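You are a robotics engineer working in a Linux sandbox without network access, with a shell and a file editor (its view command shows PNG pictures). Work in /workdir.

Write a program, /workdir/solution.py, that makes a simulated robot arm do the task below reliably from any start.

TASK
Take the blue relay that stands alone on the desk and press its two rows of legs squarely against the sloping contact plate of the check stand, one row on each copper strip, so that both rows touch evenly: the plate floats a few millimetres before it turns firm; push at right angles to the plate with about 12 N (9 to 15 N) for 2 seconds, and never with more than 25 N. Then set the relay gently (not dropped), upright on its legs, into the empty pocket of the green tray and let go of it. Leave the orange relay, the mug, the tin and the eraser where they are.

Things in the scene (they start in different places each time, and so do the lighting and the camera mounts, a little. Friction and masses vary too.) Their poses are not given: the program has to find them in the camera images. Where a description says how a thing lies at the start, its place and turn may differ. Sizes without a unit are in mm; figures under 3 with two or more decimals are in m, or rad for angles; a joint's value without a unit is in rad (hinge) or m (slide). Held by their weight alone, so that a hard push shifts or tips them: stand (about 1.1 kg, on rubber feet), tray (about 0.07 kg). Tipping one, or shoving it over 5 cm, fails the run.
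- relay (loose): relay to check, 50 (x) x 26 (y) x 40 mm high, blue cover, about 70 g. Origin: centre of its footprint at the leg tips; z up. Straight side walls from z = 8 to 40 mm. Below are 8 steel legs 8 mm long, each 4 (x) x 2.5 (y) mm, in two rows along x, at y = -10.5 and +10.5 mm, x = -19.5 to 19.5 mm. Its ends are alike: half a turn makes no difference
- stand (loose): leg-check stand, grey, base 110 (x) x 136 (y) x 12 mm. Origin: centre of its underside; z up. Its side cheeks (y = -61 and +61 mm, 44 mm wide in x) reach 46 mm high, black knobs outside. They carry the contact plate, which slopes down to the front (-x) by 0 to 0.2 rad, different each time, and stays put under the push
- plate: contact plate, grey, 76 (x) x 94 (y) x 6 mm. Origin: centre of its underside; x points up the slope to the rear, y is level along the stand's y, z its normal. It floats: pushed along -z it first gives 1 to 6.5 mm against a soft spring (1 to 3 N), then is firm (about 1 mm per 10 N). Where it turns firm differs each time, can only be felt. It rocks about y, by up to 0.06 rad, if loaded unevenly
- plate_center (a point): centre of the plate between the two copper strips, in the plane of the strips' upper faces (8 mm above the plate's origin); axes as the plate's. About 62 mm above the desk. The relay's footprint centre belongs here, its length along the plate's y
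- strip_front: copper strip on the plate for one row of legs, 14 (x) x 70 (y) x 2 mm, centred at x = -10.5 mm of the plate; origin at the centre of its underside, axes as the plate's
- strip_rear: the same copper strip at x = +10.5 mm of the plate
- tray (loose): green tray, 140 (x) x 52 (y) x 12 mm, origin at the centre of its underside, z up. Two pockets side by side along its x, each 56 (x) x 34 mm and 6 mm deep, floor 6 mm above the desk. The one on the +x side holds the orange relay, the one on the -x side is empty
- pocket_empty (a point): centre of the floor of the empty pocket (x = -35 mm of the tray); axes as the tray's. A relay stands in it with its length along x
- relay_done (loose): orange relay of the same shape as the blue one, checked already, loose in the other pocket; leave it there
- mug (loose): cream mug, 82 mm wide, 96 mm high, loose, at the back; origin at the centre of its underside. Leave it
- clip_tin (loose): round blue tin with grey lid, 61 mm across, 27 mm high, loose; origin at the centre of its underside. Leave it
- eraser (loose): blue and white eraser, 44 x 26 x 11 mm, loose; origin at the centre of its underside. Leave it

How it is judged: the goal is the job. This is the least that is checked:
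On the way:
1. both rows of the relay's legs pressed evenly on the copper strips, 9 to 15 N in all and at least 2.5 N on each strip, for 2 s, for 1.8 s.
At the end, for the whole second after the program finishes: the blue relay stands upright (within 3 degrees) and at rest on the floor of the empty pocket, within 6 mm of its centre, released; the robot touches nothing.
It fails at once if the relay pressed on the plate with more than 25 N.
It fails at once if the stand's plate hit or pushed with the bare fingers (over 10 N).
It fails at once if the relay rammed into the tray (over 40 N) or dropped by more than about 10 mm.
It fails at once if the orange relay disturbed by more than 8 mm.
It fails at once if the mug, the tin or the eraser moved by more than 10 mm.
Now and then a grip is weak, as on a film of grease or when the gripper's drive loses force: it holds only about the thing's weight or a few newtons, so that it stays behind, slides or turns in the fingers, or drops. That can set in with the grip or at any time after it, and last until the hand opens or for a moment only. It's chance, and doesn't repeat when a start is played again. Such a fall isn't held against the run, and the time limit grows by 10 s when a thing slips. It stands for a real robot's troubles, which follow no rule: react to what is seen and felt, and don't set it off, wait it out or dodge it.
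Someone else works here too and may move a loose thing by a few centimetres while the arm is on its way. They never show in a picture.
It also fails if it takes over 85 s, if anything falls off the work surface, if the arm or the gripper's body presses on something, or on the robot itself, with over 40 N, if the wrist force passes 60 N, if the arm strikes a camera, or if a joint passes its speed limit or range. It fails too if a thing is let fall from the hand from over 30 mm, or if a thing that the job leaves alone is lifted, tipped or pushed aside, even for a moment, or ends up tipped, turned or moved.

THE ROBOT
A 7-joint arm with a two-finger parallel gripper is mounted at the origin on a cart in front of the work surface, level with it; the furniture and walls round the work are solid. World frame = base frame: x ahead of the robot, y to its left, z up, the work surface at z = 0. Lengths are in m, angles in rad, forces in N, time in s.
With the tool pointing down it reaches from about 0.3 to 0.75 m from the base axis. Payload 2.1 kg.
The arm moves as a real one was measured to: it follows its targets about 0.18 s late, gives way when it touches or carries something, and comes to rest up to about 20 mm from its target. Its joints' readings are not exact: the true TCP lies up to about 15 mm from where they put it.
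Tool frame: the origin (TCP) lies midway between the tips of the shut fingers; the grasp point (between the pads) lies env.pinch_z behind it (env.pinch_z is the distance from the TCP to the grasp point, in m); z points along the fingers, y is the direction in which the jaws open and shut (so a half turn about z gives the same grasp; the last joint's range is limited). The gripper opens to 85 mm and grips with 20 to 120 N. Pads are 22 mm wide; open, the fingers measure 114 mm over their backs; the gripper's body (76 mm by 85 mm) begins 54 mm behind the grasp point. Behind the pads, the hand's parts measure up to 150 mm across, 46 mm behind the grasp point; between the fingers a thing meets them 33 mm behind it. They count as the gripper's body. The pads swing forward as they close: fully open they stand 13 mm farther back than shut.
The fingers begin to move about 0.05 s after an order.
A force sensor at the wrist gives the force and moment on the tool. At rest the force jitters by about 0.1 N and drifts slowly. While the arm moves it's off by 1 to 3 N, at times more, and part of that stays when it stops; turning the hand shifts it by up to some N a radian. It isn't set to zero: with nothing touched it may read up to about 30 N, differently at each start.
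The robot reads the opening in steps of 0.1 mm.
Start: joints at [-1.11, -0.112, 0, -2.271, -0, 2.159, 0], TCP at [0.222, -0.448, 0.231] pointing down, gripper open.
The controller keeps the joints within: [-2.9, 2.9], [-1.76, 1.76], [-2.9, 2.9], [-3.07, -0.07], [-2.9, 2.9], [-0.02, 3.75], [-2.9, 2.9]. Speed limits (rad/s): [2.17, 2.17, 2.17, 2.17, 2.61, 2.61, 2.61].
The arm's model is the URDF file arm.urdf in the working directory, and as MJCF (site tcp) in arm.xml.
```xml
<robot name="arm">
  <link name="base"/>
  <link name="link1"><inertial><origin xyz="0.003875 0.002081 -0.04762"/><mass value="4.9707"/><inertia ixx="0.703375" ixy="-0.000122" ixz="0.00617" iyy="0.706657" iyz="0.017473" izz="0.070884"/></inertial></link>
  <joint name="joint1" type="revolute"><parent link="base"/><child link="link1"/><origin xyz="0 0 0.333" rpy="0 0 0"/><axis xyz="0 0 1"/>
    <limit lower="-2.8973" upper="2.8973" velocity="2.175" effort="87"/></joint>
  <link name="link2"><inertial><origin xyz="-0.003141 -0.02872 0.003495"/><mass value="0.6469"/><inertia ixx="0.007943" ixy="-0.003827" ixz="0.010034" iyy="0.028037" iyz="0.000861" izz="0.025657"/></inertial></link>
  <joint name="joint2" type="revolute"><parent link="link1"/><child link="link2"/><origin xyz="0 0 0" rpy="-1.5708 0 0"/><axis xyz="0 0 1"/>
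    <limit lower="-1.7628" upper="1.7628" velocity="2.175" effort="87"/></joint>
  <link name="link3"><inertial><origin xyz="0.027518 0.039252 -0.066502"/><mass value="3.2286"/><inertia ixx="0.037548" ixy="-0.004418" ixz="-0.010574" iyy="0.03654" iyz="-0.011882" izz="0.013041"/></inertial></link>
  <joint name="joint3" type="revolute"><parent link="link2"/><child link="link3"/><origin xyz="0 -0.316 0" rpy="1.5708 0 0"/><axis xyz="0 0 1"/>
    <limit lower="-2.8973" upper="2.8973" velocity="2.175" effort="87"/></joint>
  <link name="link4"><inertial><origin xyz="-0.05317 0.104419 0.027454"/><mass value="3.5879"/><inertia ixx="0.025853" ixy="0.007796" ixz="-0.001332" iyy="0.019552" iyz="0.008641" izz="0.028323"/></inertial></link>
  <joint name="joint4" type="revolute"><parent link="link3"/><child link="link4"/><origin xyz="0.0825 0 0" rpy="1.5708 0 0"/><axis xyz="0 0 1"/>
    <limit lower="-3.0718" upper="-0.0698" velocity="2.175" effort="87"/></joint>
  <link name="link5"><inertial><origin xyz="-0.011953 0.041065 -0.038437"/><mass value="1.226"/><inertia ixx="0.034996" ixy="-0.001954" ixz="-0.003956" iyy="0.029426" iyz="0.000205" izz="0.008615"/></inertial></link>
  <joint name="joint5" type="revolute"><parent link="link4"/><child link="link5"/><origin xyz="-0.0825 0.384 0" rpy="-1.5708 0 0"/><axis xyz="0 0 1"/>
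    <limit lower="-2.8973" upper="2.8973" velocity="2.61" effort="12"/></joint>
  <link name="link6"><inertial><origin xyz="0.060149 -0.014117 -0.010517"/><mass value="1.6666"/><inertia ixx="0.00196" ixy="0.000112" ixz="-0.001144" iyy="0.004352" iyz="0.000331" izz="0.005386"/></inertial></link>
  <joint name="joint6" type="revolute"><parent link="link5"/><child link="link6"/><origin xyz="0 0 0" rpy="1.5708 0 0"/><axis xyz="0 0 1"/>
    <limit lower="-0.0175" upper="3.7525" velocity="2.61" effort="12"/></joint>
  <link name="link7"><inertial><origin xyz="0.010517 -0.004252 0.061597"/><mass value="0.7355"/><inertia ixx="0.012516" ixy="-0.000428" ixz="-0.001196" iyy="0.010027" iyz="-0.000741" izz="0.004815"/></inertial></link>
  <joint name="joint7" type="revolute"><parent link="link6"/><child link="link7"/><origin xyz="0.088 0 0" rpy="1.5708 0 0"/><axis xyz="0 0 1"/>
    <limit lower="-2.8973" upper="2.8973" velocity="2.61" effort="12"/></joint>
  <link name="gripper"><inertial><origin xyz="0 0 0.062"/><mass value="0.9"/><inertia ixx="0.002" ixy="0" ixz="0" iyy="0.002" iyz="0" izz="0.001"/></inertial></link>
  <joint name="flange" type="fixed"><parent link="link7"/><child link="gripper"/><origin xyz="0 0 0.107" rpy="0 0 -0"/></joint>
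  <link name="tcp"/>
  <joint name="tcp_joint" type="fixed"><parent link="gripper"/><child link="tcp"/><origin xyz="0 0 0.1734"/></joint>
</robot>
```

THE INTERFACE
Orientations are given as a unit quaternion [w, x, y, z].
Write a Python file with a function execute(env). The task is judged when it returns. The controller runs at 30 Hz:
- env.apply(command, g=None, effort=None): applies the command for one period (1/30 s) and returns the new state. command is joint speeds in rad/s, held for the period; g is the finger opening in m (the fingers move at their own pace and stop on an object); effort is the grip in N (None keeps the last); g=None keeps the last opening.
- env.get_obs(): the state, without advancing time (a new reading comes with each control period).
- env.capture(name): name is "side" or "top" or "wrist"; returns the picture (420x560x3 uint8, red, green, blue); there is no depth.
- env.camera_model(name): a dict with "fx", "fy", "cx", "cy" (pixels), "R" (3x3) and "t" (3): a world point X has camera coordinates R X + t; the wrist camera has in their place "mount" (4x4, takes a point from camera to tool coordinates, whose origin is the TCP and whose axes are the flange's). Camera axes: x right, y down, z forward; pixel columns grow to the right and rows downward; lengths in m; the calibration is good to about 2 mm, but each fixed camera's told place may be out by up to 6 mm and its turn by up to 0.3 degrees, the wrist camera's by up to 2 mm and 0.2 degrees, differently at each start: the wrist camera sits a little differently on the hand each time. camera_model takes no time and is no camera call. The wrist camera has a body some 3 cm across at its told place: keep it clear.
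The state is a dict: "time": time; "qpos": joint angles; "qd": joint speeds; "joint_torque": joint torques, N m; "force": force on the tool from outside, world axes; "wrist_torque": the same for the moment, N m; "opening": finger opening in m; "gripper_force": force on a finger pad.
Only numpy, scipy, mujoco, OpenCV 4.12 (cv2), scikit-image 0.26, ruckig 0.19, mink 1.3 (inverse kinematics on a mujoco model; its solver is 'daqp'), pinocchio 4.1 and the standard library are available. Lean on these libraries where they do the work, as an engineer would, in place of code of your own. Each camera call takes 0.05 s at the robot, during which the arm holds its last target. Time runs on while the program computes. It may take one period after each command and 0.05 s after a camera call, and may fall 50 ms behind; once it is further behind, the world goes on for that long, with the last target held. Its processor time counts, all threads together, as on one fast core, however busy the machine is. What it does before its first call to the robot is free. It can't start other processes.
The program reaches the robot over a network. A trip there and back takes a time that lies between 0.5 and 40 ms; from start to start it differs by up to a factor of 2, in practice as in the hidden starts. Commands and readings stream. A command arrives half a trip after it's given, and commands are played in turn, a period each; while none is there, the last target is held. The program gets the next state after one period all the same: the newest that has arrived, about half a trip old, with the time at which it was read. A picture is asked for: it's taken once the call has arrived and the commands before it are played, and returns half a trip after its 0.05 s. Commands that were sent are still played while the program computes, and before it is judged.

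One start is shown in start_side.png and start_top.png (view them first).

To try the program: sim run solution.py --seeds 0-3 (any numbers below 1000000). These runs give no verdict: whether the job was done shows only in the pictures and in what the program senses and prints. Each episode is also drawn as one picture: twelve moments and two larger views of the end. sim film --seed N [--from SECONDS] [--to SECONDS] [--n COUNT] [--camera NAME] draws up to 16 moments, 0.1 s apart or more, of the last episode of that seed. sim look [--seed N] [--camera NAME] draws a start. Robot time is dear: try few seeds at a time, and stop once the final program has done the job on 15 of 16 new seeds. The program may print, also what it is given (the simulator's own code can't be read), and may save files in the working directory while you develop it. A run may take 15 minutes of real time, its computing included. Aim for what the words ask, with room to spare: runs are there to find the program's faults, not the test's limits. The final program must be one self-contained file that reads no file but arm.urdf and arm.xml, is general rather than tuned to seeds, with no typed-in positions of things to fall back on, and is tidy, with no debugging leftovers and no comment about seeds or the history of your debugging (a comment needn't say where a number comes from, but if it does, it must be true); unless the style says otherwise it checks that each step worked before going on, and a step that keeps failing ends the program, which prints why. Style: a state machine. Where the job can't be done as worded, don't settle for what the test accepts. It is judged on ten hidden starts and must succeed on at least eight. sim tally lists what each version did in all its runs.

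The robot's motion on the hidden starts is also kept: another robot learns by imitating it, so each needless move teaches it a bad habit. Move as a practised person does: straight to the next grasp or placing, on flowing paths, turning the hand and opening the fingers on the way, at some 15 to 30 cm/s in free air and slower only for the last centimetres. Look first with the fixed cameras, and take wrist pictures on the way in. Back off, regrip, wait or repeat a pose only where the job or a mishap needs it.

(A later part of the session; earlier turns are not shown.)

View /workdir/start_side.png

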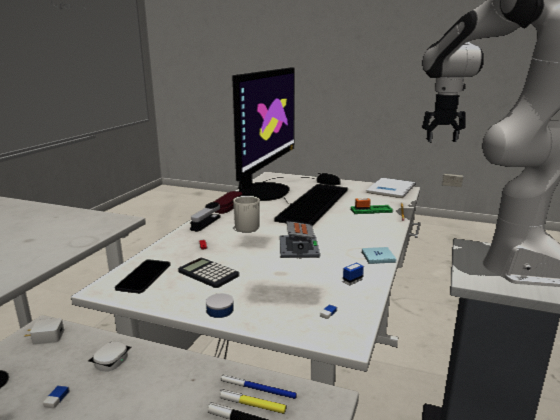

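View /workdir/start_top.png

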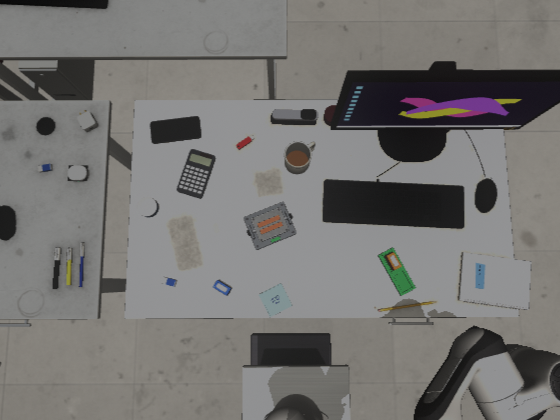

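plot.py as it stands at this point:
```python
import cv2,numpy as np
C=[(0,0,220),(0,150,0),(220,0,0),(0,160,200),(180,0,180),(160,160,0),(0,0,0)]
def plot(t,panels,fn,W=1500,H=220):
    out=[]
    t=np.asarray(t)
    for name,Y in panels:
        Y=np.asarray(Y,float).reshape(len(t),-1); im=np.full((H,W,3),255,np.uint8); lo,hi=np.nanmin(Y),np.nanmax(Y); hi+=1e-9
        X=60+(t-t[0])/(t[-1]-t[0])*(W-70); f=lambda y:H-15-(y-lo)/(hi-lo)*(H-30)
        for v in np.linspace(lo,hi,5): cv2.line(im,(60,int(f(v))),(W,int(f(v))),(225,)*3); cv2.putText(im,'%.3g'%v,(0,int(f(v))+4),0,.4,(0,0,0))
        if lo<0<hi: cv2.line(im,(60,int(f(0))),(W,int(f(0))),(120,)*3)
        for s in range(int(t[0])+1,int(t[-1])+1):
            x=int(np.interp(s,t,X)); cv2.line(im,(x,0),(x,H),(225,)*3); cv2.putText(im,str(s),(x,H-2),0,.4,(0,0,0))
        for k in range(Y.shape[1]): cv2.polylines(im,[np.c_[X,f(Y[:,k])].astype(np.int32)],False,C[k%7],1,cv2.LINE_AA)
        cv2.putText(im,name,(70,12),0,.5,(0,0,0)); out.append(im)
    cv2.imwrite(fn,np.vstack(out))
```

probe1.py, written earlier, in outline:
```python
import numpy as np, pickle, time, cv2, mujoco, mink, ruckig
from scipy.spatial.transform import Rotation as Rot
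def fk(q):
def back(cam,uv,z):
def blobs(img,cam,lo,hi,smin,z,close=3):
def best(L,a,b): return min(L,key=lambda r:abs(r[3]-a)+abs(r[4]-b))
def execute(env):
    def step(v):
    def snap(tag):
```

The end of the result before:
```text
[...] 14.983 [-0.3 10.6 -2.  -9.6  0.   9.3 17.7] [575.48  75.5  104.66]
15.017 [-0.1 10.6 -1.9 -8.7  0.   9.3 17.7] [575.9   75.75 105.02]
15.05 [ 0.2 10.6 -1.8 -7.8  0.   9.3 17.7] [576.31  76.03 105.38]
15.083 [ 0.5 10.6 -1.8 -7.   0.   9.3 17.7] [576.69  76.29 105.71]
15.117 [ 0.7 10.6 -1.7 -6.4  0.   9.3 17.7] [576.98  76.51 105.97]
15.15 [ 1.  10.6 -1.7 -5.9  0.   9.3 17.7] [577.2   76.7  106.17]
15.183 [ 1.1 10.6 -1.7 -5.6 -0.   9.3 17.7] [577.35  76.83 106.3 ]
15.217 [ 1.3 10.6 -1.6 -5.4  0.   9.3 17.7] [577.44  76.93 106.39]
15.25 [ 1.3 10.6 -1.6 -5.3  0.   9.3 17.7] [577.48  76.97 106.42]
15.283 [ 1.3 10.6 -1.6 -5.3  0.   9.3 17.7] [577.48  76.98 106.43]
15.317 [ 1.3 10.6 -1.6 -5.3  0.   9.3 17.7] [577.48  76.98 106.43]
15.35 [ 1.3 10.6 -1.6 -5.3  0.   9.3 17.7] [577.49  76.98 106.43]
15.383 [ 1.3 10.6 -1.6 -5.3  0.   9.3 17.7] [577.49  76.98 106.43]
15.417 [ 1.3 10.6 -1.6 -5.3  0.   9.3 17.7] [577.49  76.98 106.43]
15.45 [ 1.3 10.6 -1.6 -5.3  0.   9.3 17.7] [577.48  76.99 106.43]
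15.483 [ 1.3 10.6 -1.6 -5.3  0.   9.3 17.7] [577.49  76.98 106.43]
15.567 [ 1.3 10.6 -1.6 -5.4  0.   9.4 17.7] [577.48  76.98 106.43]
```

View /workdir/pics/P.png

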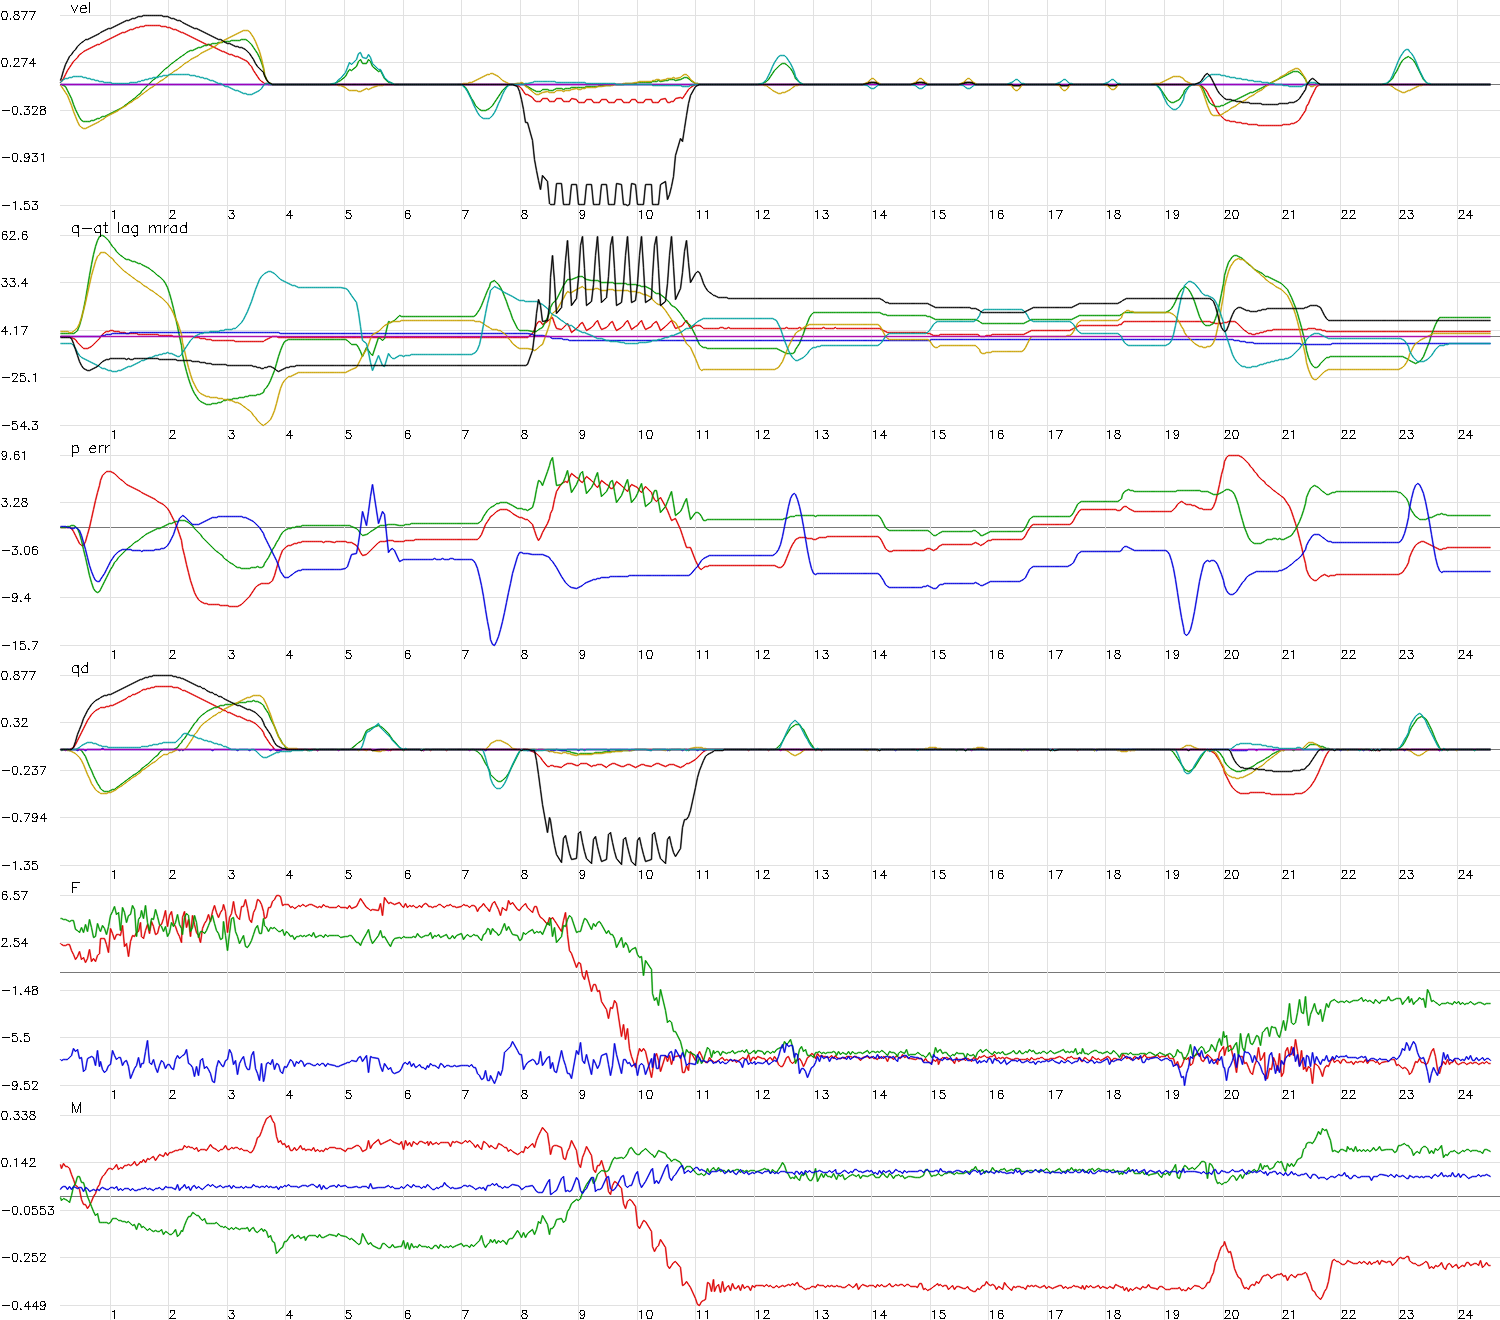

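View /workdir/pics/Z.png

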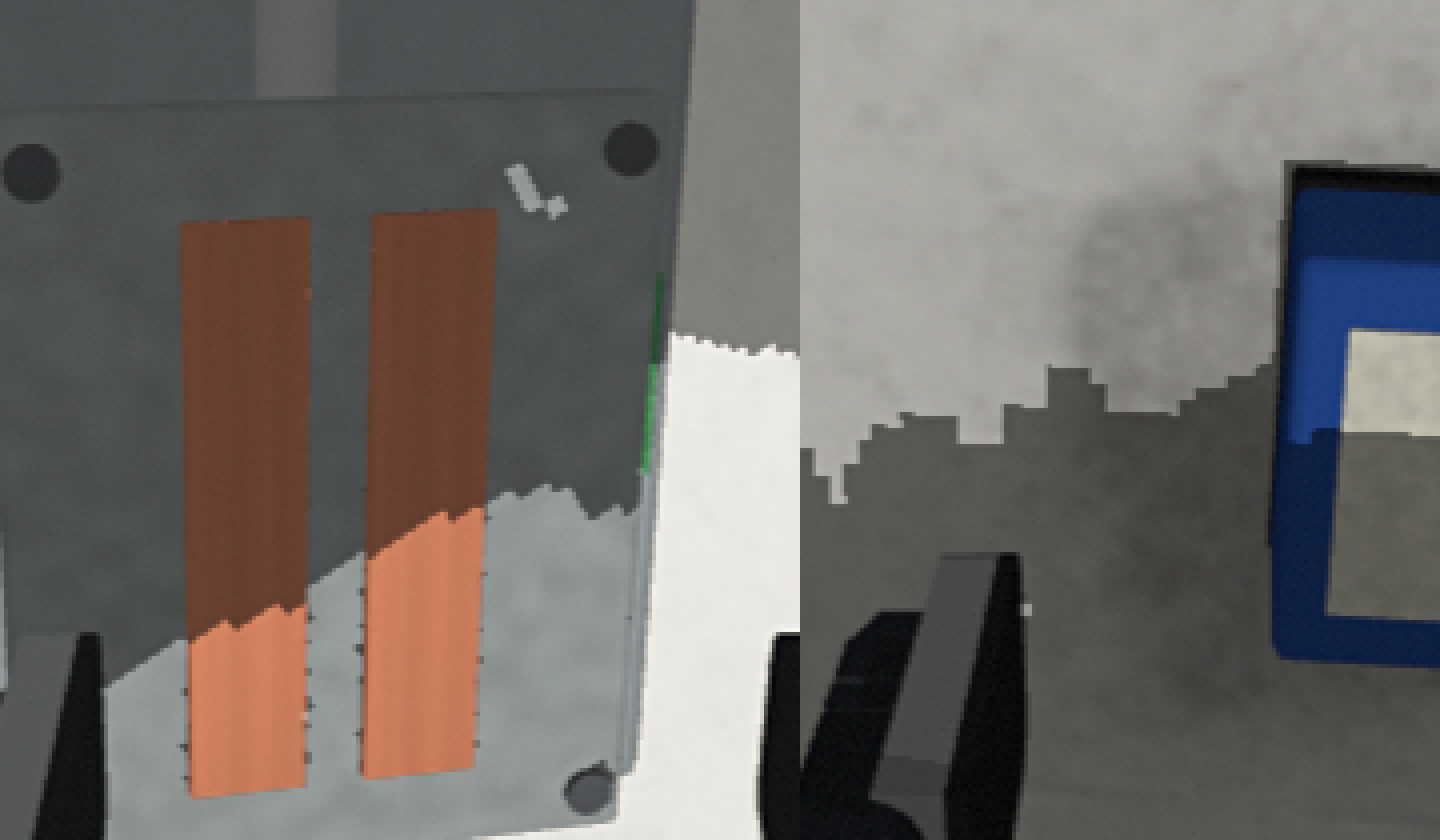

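```bash
cd /workdir; cat > id.py <<'E'
import pickle,glob,numpy as np,mujoco
from plot import plot
np.set_printoptions(precision=3,suppress=True,linewidth=170)
m=mujoco.MjModel.from_xml_path('arm.xml');d=mujoco.MjData(m)
def load(f,delay):
    D=pickle.load(open(f,'rb'));L=D['LOG']
    g=lambda k:np.array([l[k] for l in L])
    t=g('time');q=g('qpos');qt=g('qt');qd=g('qd');tau=g('joint_torque')
    # target timeline: ramps over each period
    tt=np.c_[t-1/30+1e-4,t].ravel(); qq=np.stack([np.vstack([qt[:1],qt[:-1]]),qt],1).reshape(-1,7); tt=np.maximum.accumulate(tt)
    ql=np.array([np.interp(t-delay,tt,qq[:,j]) for j in range(7)]).T
    qdd=np.gradient(qd,t,axis=0)
    G=[];J=[];I=[]
    for a,b,c in zip(q,qd,qdd):
        d.qpos[:]=a;d.qvel[:]=b;d.qacc[:]=c;mujoco.mj_inverse(m,d);G.append(d.qfrc_bias.copy());I.append(d.qfrc_inverse-d.qfrc_bias)
        j=np.zeros((6,7));mujoco.mj_jac(m,d,j[:3],j[3:],d.xpos[-1],m.nbody-1);J.append(j)
    return t,q,qd,ql,tau-np.array(G),np.array(J),np.array(I)
if __name__=='__main__':
  for f in sorted(glob.glob('d/p1*')):
    for delay in(0,.02,.04,.06,.08):
        t,q,qd,ql,tau,J,I=load(f,delay);e=ql-q;N=len(t)
        cols=[]
        for x in (e,-qd):
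            for j in range(7): c=np.zeros((N,7));c[:,j]=x[:,j];cols.append(c)
            for s in(slice(0,3),slice(3,6)): cols.append(np.einsum('nai,naj,nj->ni',J[:,s],J[:,s],x))
        for j in range(7): c=np.zeros((N,7));c[:,j]=1;cols.append(c)
        A=np.stack([c.ravel() for c in cols],1);x=np.linalg.lstsq(A,tau.ravel(),rcond=None)[0]
        r=(A@x).reshape(N,7)-tau
        print(delay,r.std(0),'\n   K',x[:9],'D',x[9:18],x[18:])
  plot(t,[('tau%d'%j,np.c_[tau[:,j],tau[:,j]-I[:,j],np.clip(qd[:,j]*10,-1,1),e[:,j]*30]) for j in range(7)],'pics/P.png')
E
python3 id.py
```

View /workdir/pics/P.png

```text
0 [0.278 0.354 0.268 0.334 0.067 0.124 0.141] 
   K [  10.284   18.612   85.281   18.583 -743.302   19.797   10.485  246.635    9.173] D [ 2.37   3.32  19.627  4.696 -5.776  2.354  1.885 31.469  1.616] [-0.096 -0.927 -0.031  0.654 -0.045  0.144 -0.01 ]
0.02 [0.244 0.278 0.239 0.259 0.05  0.087 0.106] 
   K [  14.102   20.323   79.073   21.519 -260.431   21.424   10.3    290.993   11.461] D [ 2.636  3.807 12.845  5.267 -5.645  2.39   1.619 33.856  1.87 ] [-0.092 -0.773 -0.026  0.564 -0.026  0.125  0.008]
0.04 [0.198 0.19  0.198 0.175 0.035 0.051 0.067] 
   K [ 22.53   22.812  72.108  24.235 389.946  22.729   9.582 342.264  14.003] D [ 3.366  4.48   4.514  5.698 -5.502  2.286  1.288 35.688  2.061] [-0.076 -0.591 -0.02   0.462 -0.003  0.101  0.023]
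0.06 [0.135 0.099 0.152 0.11  0.04  0.032 0.029] 
   K [  37.924   26.651   64.195   25.956 1242.478   23.77     8.471  396.237   16.237] D [ 4.58   5.363 -3.721  5.806 -5.607  2.05   0.98  36.155  2.065] [-0.035 -0.393 -0.009  0.356  0.022  0.076  0.032]
0.08 [0.206 0.126 0.192 0.165 0.072 0.044 0.046] 
   K [  51.096   31.945   59.073   26.042 2323.819   24.216    6.614  441.437   18.18 ] D [ 5.033  6.352 -4.837  5.466 -6.565  1.659  0.68  33.931  1.896] [ 0.004 -0.211  0.     0.268  0.05   0.052  0.031]
0 [0.201 0.335 0.183 0.296 0.073 0.111 0.186] 
   K [ 20.388  21.702 113.724  25.476 579.18   18.452   5.886 243.858  11.802] D [  4.026   4.345 -14.823   6.386  -5.402   2.099   0.878  30.214   2.307] [-0.128 -0.883 -0.111  0.661 -0.003  0.138  0.014]
0.02 [0.167 0.263 0.157 0.221 0.062 0.081 0.154] 
   K [ 23.681  23.296  98.424  26.507 602.033  20.564   6.72  288.902  12.958] D [  4.014   4.689 -17.439   6.373  -4.918   2.247   0.896  33.149   2.248] [-0.102 -0.733 -0.077  0.569 -0.001  0.123  0.018]
0.04 [0.134 0.178 0.134 0.143 0.046 0.052 0.111] 
   K [ 28.866  25.409  81.647  26.378 567.6    22.617   7.909 340.469  14.133] D [  4.118   5.157 -19.618   6.067  -4.093   2.291   0.944  35.398   2.151] [-0.069 -0.56  -0.038  0.465  0.     0.105  0.025]
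0.06 [0.113 0.085 0.124 0.099 0.025 0.031 0.033] 
   K [ 35.921  28.266  65.364  24.868 400.104  24.572  10.012 394.674  15.027] D [  4.232   5.728 -19.335   5.456  -2.656   2.208   1.102  36.037   1.967] [-0.026 -0.378  0.003  0.36   0.002  0.087  0.04 ]
0.08 [0.148 0.117 0.149 0.155 0.048 0.036 0.078] 
   K [ 42.811  31.938  48.207  22.373 501.232  25.708   9.386 440.458  16.253] D [  4.042   6.341 -14.329   4.62   -1.157   1.909   0.876  33.763   1.787] [ 0.014 -0.212  0.041  0.272  0.01   0.067  0.044]
0 [0.271 0.347 0.245 0.306 0.089 0.128 0.181] 
   K [  16.657   20.021   92.085   21.805 2312.709   20.759   10.854  245.245    9.752] D [ 3.507  3.518  0.114  5.451  4.412  2.518  1.72  30.524  2.017] [-0.162 -0.963 -0.091  0.661 -0.001  0.116  0.016]
0.02 [0.232 0.274 0.213 0.233 0.072 0.094 0.141] 
   K [  20.802   21.751   82.556   23.417 1842.225   22.584   11.295  289.85    10.929] D [ 3.676  4.016 -3.304  5.693  2.827  2.593  1.579 33.187  2.013] [-0.132 -0.807 -0.061  0.573 -0.     0.113  0.027]
0.04 [0.184 0.188 0.172 0.153 0.053 0.06  0.095] 
   K [  28.123   24.131   71.004   24.348 1373.033   24.213   11.477  341.608   12.289] D [ 4.081  4.692 -7.036  5.73   1.244  2.538  1.383 35.25   2.   ] [-0.087 -0.625 -0.023  0.472  0.001  0.106  0.036]
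0.06 [0.127 0.093 0.127 0.1   0.037 0.035 0.038] 
   K [  38.978   27.322   58.097   24.301 1014.924   25.431   11.489  397.299   13.908] D [ 4.575  5.524 -9.299  5.494  0.119  2.308  1.157 35.774  2.006] [-0.024 -0.427  0.023  0.367  0.001  0.093  0.039]
0.08 [0.191 0.118 0.171 0.158 0.048 0.035 0.071] 
   K [  52.143   32.465   40.565   22.455 1537.291   27.095   11.997  443.821   13.744] D [  4.809   6.528 -11.866   4.853   0.962   2.044   0.98   33.533   1.754] [ 0.05  -0.245  0.079  0.287  0.005  0.09   0.037]
```

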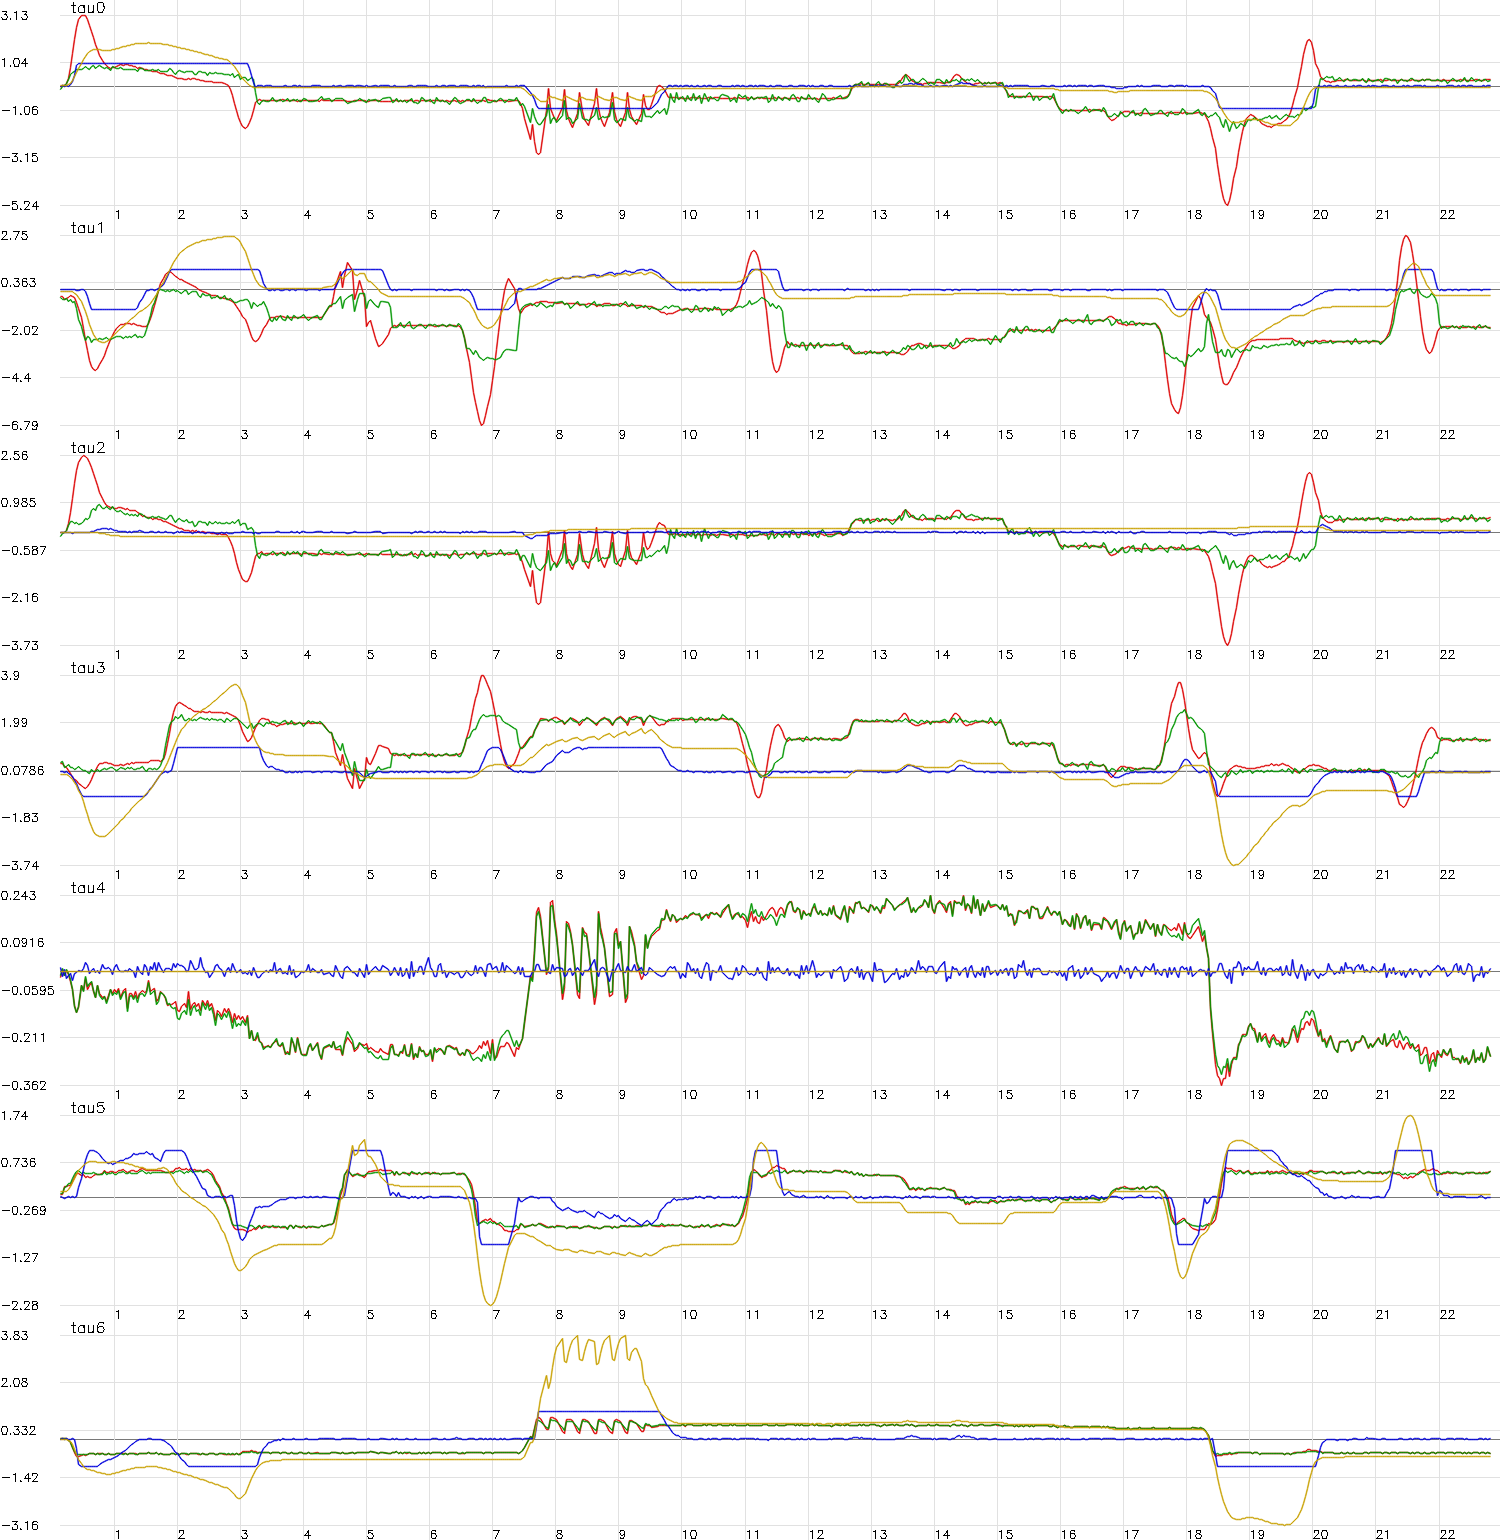

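```bash
cd /workdir; cat > id2.py <<'E'
from id import *
Kq=np.diag([40,30,50,25,35,25,10.]);Dq=np.diag([4,6,5,5,3,2,1.])
for f in sorted(glob.glob('d/p1*')):
    for delay in(.058,.064,.07):
        t,q,qd,ql,tau,J,I=load(f,delay);e=ql-q;N=len(t)
        cols=[np.einsum('nai,naj,nj->ni',J[:,s],J[:,s],x) for x in(e,-qd) for s in(slice(0,3),slice(3,6))]+[J[:,2]]
        y=tau-e@Kq+qd@Dq
        A=np.stack([c.ravel() for c in cols],1);x=np.linalg.lstsq(A,y.ravel(),rcond=None)[0]
        print(delay,x,((A@x).reshape(N,7)-y).std(0))
    y=tau-I
    mv=np.abs(qd)>.03
    A=np.zeros((N,7,15))
    for j in range(7): A[:,j,j]=np.sign(qd[:,j]);A[:,j,7+j]=qd[:,j]
    A[:,:,14]=J[:,2]
    x=np.linalg.lstsq(A[mv],y[mv],rcond=None)[0];print('fric',x[:7],'visc',x[7:14],'load',x[14],(A[mv]@x-y[mv]).std())
E
python3 id2.py
cat > vis.py <<'E'
import cv2, numpy as np, itertools
from scipy.optimize import least_squares
from scipy.ndimage import map_coordinates
def pose(p=(0,0,0),r=(0,0,0)):
    T=np.eye(4);T[:3,:3]=cv2.Rodrigues(np.array(r,float))[0];T[:3,3]=p;return T
def moved(T,P): return P@T[:3,:3].T+T[:3,3]
def box(lo,hi,bevel=0.):
    lo,hi=np.array(lo)/1e3,np.array(hi)/1e3
    s=np.array(list(itertools.product((-1,1),repeat=3)));c=(lo+hi)/2+s*(hi-lo)/2
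    if not bevel: return c
    return np.vstack([c-s*(1-k)*bevel/1e3 for k in np.eye(3)])
COL={'blue':((104,124),110,(-.5,-.5,1)),'copper':((2,17),90,(1,-.5,-.5)),'green':((50,82),85,(-.5,1,-.5))}
class View:
    def __init__(s,img,cam,T):
        s.f=np.array([cam['fx'],cam['fy']]);s.c=np.array([cam['cx'],cam['cy']]);s.T=T;s.inv=np.linalg.inv(T)
        few=img[::6,::6].reshape(-1,3).astype(np.float32);black=np.percentile(few,1);grey=np.median(few,0)-black
        s.rgb=cv2.transform(img,np.c_[np.diag(grey.mean()/grey),-black*grey.mean()/grey]);s.hsv=cv2.cvtColor(s.rgb,cv2.COLOR_RGB2HSV)
    def project(s,P):
        X=moved(s.inv,P);return X[:,:2]/X[:,2:]*s.f+s.c
    def mask(s,col):
        (a,b),sat,_=COL[col];return cv2.inRange(s.hsv,(a,sat,18),(b,255,255))
    def blobs(s,col,area=150):
        return [c[:,0] for c in cv2.findContours(s.mask(col),cv2.RETR_EXTERNAL,cv2.CHAIN_APPROX_NONE)[0] if cv2.contourArea(c)>area]
    def edge(s,c,col):
        c=c.astype(np.float32);t=np.roll(c,-3,0)-np.roll(c,3,0);n=np.c_[-t[:,1],t[:,0]];n/=np.linalg.norm(n,axis=1)[:,None]+1e-9
        k=np.arange(-2,3.1,.5,dtype=np.float32);S=c[:,None]+n[:,None]*k[:,None]
        v=cv2.remap(s.rgb,S,None,cv2.INTER_LINEAR)@np.array(COL[col][2])
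        a,b=v[:,:2].mean(1),v[:,-2:].mean(1)
        w=np.clip((v-b[:,None])/np.maximum(a-b,1)[:,None],0,1)
        return (c+n*(w.sum(1)*.5-2.25)[:,None])[a-b>8]
def dist(uv,pts):
    h=cv2.convexHull(uv.astype(np.float32),returnPoints=False)[:,0];a=uv[h];e=uv[np.roll(h,-1)]-a
    n=e[:,::-1]*(1,-1)/np.hypot(*e.T)[:,None]
    return (pts@n.T-(a*n).sum(1)).max(1)
def fit(obs,parts,T0,sig,scale=.5):
    def res(x):
        T=T0@pose(x[:3]*sig[:3],x[3:]*sig[3:])
        d=np.concatenate([np.min([dist(v.project(moved(T,p)),pts) for p in parts],0) for v,pts in obs])
        return np.r_[np.sign(d)*np.sqrt(np.log1p((d/scale)**2))*.5,x]
    x=least_squares(res,np.zeros(6),method='lm',xtol=1e-4,ftol=1e-4).x
    T=T0@pose(x[:3]*sig[:3],x[3:]*sig[3:])
    d=np.concatenate([np.min([dist(v.project(moved(T,p)),pts) for p in parts],0) for v,pts in obs])
    return T,d
E
cat > t1.py <<'E'
import pickle,glob,time
from vis import *
from probe1 import fk
from scipy.spatial.transform import Rotation as Rot
np.set_printoptions(precision=2,suppress=True,linewidth=170)
STR=[box((x-7,-35,-2),(x+7,35,0)) for x in(-10.5,10.5)]
for f in sorted(glob.glob('d/p1*')):
    D=pickle.load(open(f,'rb'));cam=D['cams']['wrist'];print(f)
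    for tag,im,a,b in D['IM']:
        p,R=fk(a['qpos']);H=np.eye(4);H[:3,:3]=R;H[:3,3]=p
        t0=time.time();v=View(im,cam,H@cam['mount'])
        if tag.startswith('relay'): col,parts,r='blue',[box((-25,-13,13),(25,13,40),1)],D['r'];T=pose((r[0],r[1],0),(0,0,r[2]));sig=np.array([.03,.03,.02,.02,.02,.3])
        elif tag=='tray': col,parts,r='green',[box((-70,-26,0),(70,26,12),.5)],D['t'];T=pose((r[0],r[1],0),(0,0,r[2]));sig=np.array([.03,.03,.02,.02,.02,.3])
        elif tag=='stand_mv':continue
        else: col,parts,r='copper',STR,D['s'];T=pose((r[0],r[1],.062),(0,0,r[2]-np.sign(r[2])*np.pi/2));sig=np.array([.03,.03,.02,.05,.3,.3])
        c0=v.project(T[None,:3,3])[0]
        B=[c for c in v.blobs(col) if np.linalg.norm(c.mean(0)-c0)<120]
        if not B: continue
        pts=np.vstack([v.edge(c,col) for c in B])
        T,d=fit([(v,pts)],[np.vstack(parts)],T,sig*[1,1,1,.1,.01,1],10);T,d=fit([(v,pts)],parts,T,sig*[1,1,1,.1,1,1],3);T,d=fit([(v,pts)],parts,T,sig)
        print('%9s z%3d'%(tag,p[2]*1e3),T[:3,3]*1e3,Rot.from_matrix(T[:3,:3]).as_euler('xyz')*1e3,len(d),'%.2f %.2f'%(np.median(abs(d)),(abs(d)<1).mean()),'%.0fms'%((time.time()-t0)*1e3),'vz',((fk(b['qpos'])[0]-p)*1e3)[2].round(1))
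E
python3 t1.py
```

```text
0.058 [379.773  14.592  36.461   1.973   0.819] [0.202 0.117 0.176 0.144 0.022 0.058 0.032]
0.064 [398.127  15.404  36.092   1.965   0.728] [0.173 0.084 0.168 0.136 0.026 0.042 0.028]
0.07 [414.45   16.127  35.392   1.931   0.648] [0.167 0.075 0.171 0.141 0.036 0.034 0.036]
fric [ 1.238  1.179  0.     1.033 -0.     0.373  0.536] visc [-0.511 -0.009  0.     0.022  0.     0.361  0.025] load 2.8953215038742215 0.18958407860879978
0.058 [382.606  15.144  37.106   2.064   0.783] [0.168 0.121 0.145 0.113 0.023 0.057 0.057]
0.064 [398.488  15.662  36.289   2.019   0.705] [0.14  0.088 0.142 0.109 0.023 0.042 0.03 ]
0.07 [412.294  16.094  35.107   1.961   0.64 ] [0.129 0.078 0.143 0.119 0.03  0.033 0.031]
fric [ 1.168  1.282 -0.     1.154  0.     0.362  0.502] visc [-0.488 -0.384  0.    -0.217  0.     0.373  0.025] load 2.9868256570929597 0.18206203215260103
0.058 [385.057  13.978  36.541   2.054   0.793] [0.168 0.115 0.149 0.136 0.037 0.052 0.055]
0.064 [400.94   14.68   35.79    2.048   0.719] [0.147 0.08  0.145 0.129 0.031 0.038 0.048]
0.07 [414.332  15.272  34.617   2.029   0.659] [0.148 0.072 0.151 0.134 0.029 0.032 0.055]
fric [1.307 1.136 0.    0.989 0.    0.474 0.535] visc [-0.709  0.217  0.     0.136  0.    -0.199 -0.004] load 2.818429713486289 0.1947771630762061
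d/p1_4468.pkl
    relay z145 [469.95 260.39  -6.7 ] [  -6.42   18.69 1065.58] 240 0.13 1.00 18ms vz -0.0
 relay_mv z145 [469.93 260.44  -6.77] [  -5.45   18.54 1065.74] 240 0.12 1.00 15ms vz 0.0
 relay_mv z145 [469.96 260.41  -6.82] [  -7.2    17.54 1065.6 ] 241 0.12 1.00 16ms vz -0.7
 relay_mv z138 [469.95 260.39  -7.01] [  -7.75   19.45 1065.06] 246 0.14 1.00 16ms vz -4.9
 relay_mv z117 [469.51 260.32  -6.31] [  -6.75   21.45 1065.22] 267 0.17 1.00 15ms vz -7.0
 relay_mv z 91 [469.2  260.28  -4.81] [  -8.28   17.67 1065.  ] 301 0.20 0.98 15ms vz -6.8
 relay_mv z 74 [469.02 260.3   -3.44] [  -9.64    9.84 1065.4 ] 325 0.21 0.91 19ms vz -1.9
    relay z 71 [468.95 260.34  -3.18] [  -9.14    5.71 1065.88] 331 0.21 0.90 19ms vz 0.0
    relay z159 [469.73 260.44  -8.66] [  -4.05   24.11 1066.74] 230 0.15 1.00 14ms vz 4.7
    stand z165 [637.25  43.33  64.5 ] [   2.98 -125.38  -99.48] 535 0.16 1.00 18ms vz -0.0
    stand z103 [636.47  43.93  64.87] [  -1.   -135.61  -97.87] 681 0.20 1.00 19ms vz 0.0
    small z103 [636.44  43.92  64.85] [  -0.1  -135.11  -98.42] 681 0.19 1.00 19ms vz 0.0
    small z106 [636.39  44.    64.69] [   3.02 -135.5   -99.14] 678 0.20 1.00 20ms vz -0.0
    small z108 [636.34  44.04  64.62] [   5.05 -136.31  -99.46] 674 0.21 1.00 19ms vz 0.0
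    small z108 [636.34  44.05  64.64] [   4.66 -136.59  -99.42] 674 0.20 1.00 19ms vz -0.0
    small z108 [636.34  44.04  64.64] [   4.76 -136.41  -99.41] 674 0.20 1.00 20ms vz 0.0
    small z106 [636.38  44.    64.71] [   3.08 -135.43  -98.96] 680 0.21 1.00 20ms vz -0.0
    stand z145 [636.76  43.69  64.62] [   8.58 -126.61 -100.33] 582 0.19 1.00 19ms vz 5.6
     tray z144 [ 475.12 -215.95    0.87] [-12.14 -18.55 162.44] 661 0.11 0.73 18ms vz -0.0
     tray z 75 [ 474.3  -215.37    1.77] [-13.64 -20.33 163.2 ] 816 0.15 0.71 27ms vz -0.0
d/p1_4785.pkl
    relay z144 [487.02 342.28  -3.55] [   26.11    10.48 -1596.31] 244 0.09 1.00 12ms vz 0.0
 relay_mv z144 [487.02 342.28  -3.58] [   26.11    10.64 -1596.21] 244 0.09 1.00 11ms vz 0.0
 relay_mv z144 [486.99 342.25  -3.64] [   25.98    11.43 -1596.55] 244 0.10 1.00 11ms vz -0.7
 relay_mv z137 [486.87 342.13  -3.48] [   23.75    11.29 -1596.55] 252 0.09 1.00 11ms vz -4.0
 relay_mv z117 [486.45 341.98  -2.66] [   21.       6.94 -1597.09] 272 0.09 1.00 10ms vz -8.3
 relay_mv z 89 [485.96 341.95  -1.56] [   18.33     6.17 -1597.04] 307 0.10 1.00 10ms vz -5.8
 relay_mv z 73 [485.64 341.86  -0.98] [   15.67     4.65 -1597.78] 329 0.09 1.00 11ms vz -1.9
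    relay z 70 [485.53 341.85  -1.  ] [   15.05     7.4  -1597.78] 336 0.10 1.00 11ms vz 0.0
    relay z159 [487.01 342.13  -4.36] [   27.2      9.78 -1596.93] 228 0.08 1.00 11ms vz 4.1
    stand z166 [581.22  70.28  65.44] [  15.87 -173.88 -568.61] 530 0.16 0.99 20ms vz 0.0
    stand z103 [580.21  70.8   65.77] [  12.06 -179.93 -567.7 ] 678 0.17 1.00 21ms vz 0.0
    small z103 [580.2   70.78  65.83] [  11.42 -180.94 -567.8 ] 675 0.16 1.00 20ms vz 0.0
    small z106 [580.18  70.83  65.83] [  11.46 -181.17 -567.91] 675 0.16 1.00 21ms vz -0.0
    small z108 [580.19  70.93  65.65] [  14.46 -179.35 -568.61] 673 0.16 1.00 21ms vz -0.0
    small z108 [580.17  70.88  65.78] [  12.94 -180.15 -568.43] 673 0.16 1.00 22ms vz -0.0
    small z108 [580.17  70.88  65.77] [  13.05 -180.06 -568.45] 673 0.16 1.00 22ms vz -0.0
    small z106 [580.17  70.85  65.79] [  12.41 -180.23 -567.82] 679 0.19 1.00 21ms vz 0.0
    stand z144 [580.7   70.65  65.31] [  17.   -174.5  -568.98] 580 0.17 1.00 20ms vz 4.9
     tray z147 [ 443.02 -328.92    2.5 ] [-18.7  -13.7  497.09] 662 0.15 0.73 18ms vz -0.0
     tray z 74 [ 442.37 -327.57    2.76] [ -9.98  -1.01 499.05] 837 0.16 0.61 27ms vz 0.0
d/p1_5705.pkl
    relay z144 [590.   180.89  -6.05] [-13.54   0.51 717.2 ] 212 0.07 0.94 13ms vz 0.0
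 relay_mv z144 [589.78 180.87  -5.83] [-10.87   2.67 716.96] 225 0.08 1.00 12ms vz 0.0
 relay_mv z144 [589.84 180.82  -5.89] [-12.69   2.21 717.18] 208 0.08 0.97 13ms vz -0.7
 relay_mv z137 [589.67 180.62  -4.6 ] [-12.99   4.78 716.57] 243 0.08 1.00 12ms vz -4.9
 relay_mv z116 [588.98 180.58  -4.1 ] [-12.02   6.18 717.81] 267 0.12 1.00 12ms vz -6.9
 relay_mv z 90 [588.55 180.66  -2.63] [-14.     2.93 718.17] 299 0.09 1.00 12ms vz -5.9
 relay_mv z 73 [588.32 180.76  -1.79] [-13.72  -1.23 719.25] 326 0.09 1.00 13ms vz -2.2
    relay z 70 [588.16 180.78  -1.72] [-12.52  -0.89 718.59] 332 0.08 1.00 12ms vz 0.0
    relay z160 [590.41 181.24  -8.07] [-11.63  -8.01 718.73] 221 0.11 0.84 16ms vz 4.1
    stand z165 [666.78  23.68  67.3 ] [ -7.55 -99.71 493.09] 514 0.07 1.00 20ms vz 0.0
    stand z103 [665.86  24.23  67.44] [-10.99 -92.56 493.88] 650 0.07 1.00 21ms vz -0.0
    small z103 [665.86  24.25  67.44] [-11.11 -92.6  493.77] 648 0.07 1.00 21ms vz 0.0
    small z106 [665.87  24.28  67.4 ] [-10.99 -91.95 493.6 ] 641 0.08 1.00 20ms vz 0.0
    small z108 [665.85  24.35  67.4 ] [-11.09 -91.53 493.72] 634 0.08 1.00 21ms vz -0.0
    small z108 [665.86  24.34  67.37] [-10.92 -90.97 493.7 ] 634 0.08 1.00 20ms vz -0.0
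    small z108 [665.85  24.35  67.4 ] [-10.73 -91.24 493.7 ] 634 0.08 1.00 21ms vz 0.0
    small z106 [665.85  24.32  67.43] [-10.93 -91.97 493.7 ] 641 0.07 1.00 21ms vz -0.0
    stand z145 [666.32  24.04  67.21] [-10.37 -92.51 493.27] 553 0.07 1.00 20ms vz 4.9
     tray z144 [ 468.91 -331.68    2.14] [  -2.42  -34.74 -590.73] 653 0.17 0.73 23ms vz -0.0
     tray z 74 [ 468.3  -330.69    2.51] [ -11.15   -9.89 -589.91] 735 0.12 0.71 26ms vz 0.0
```

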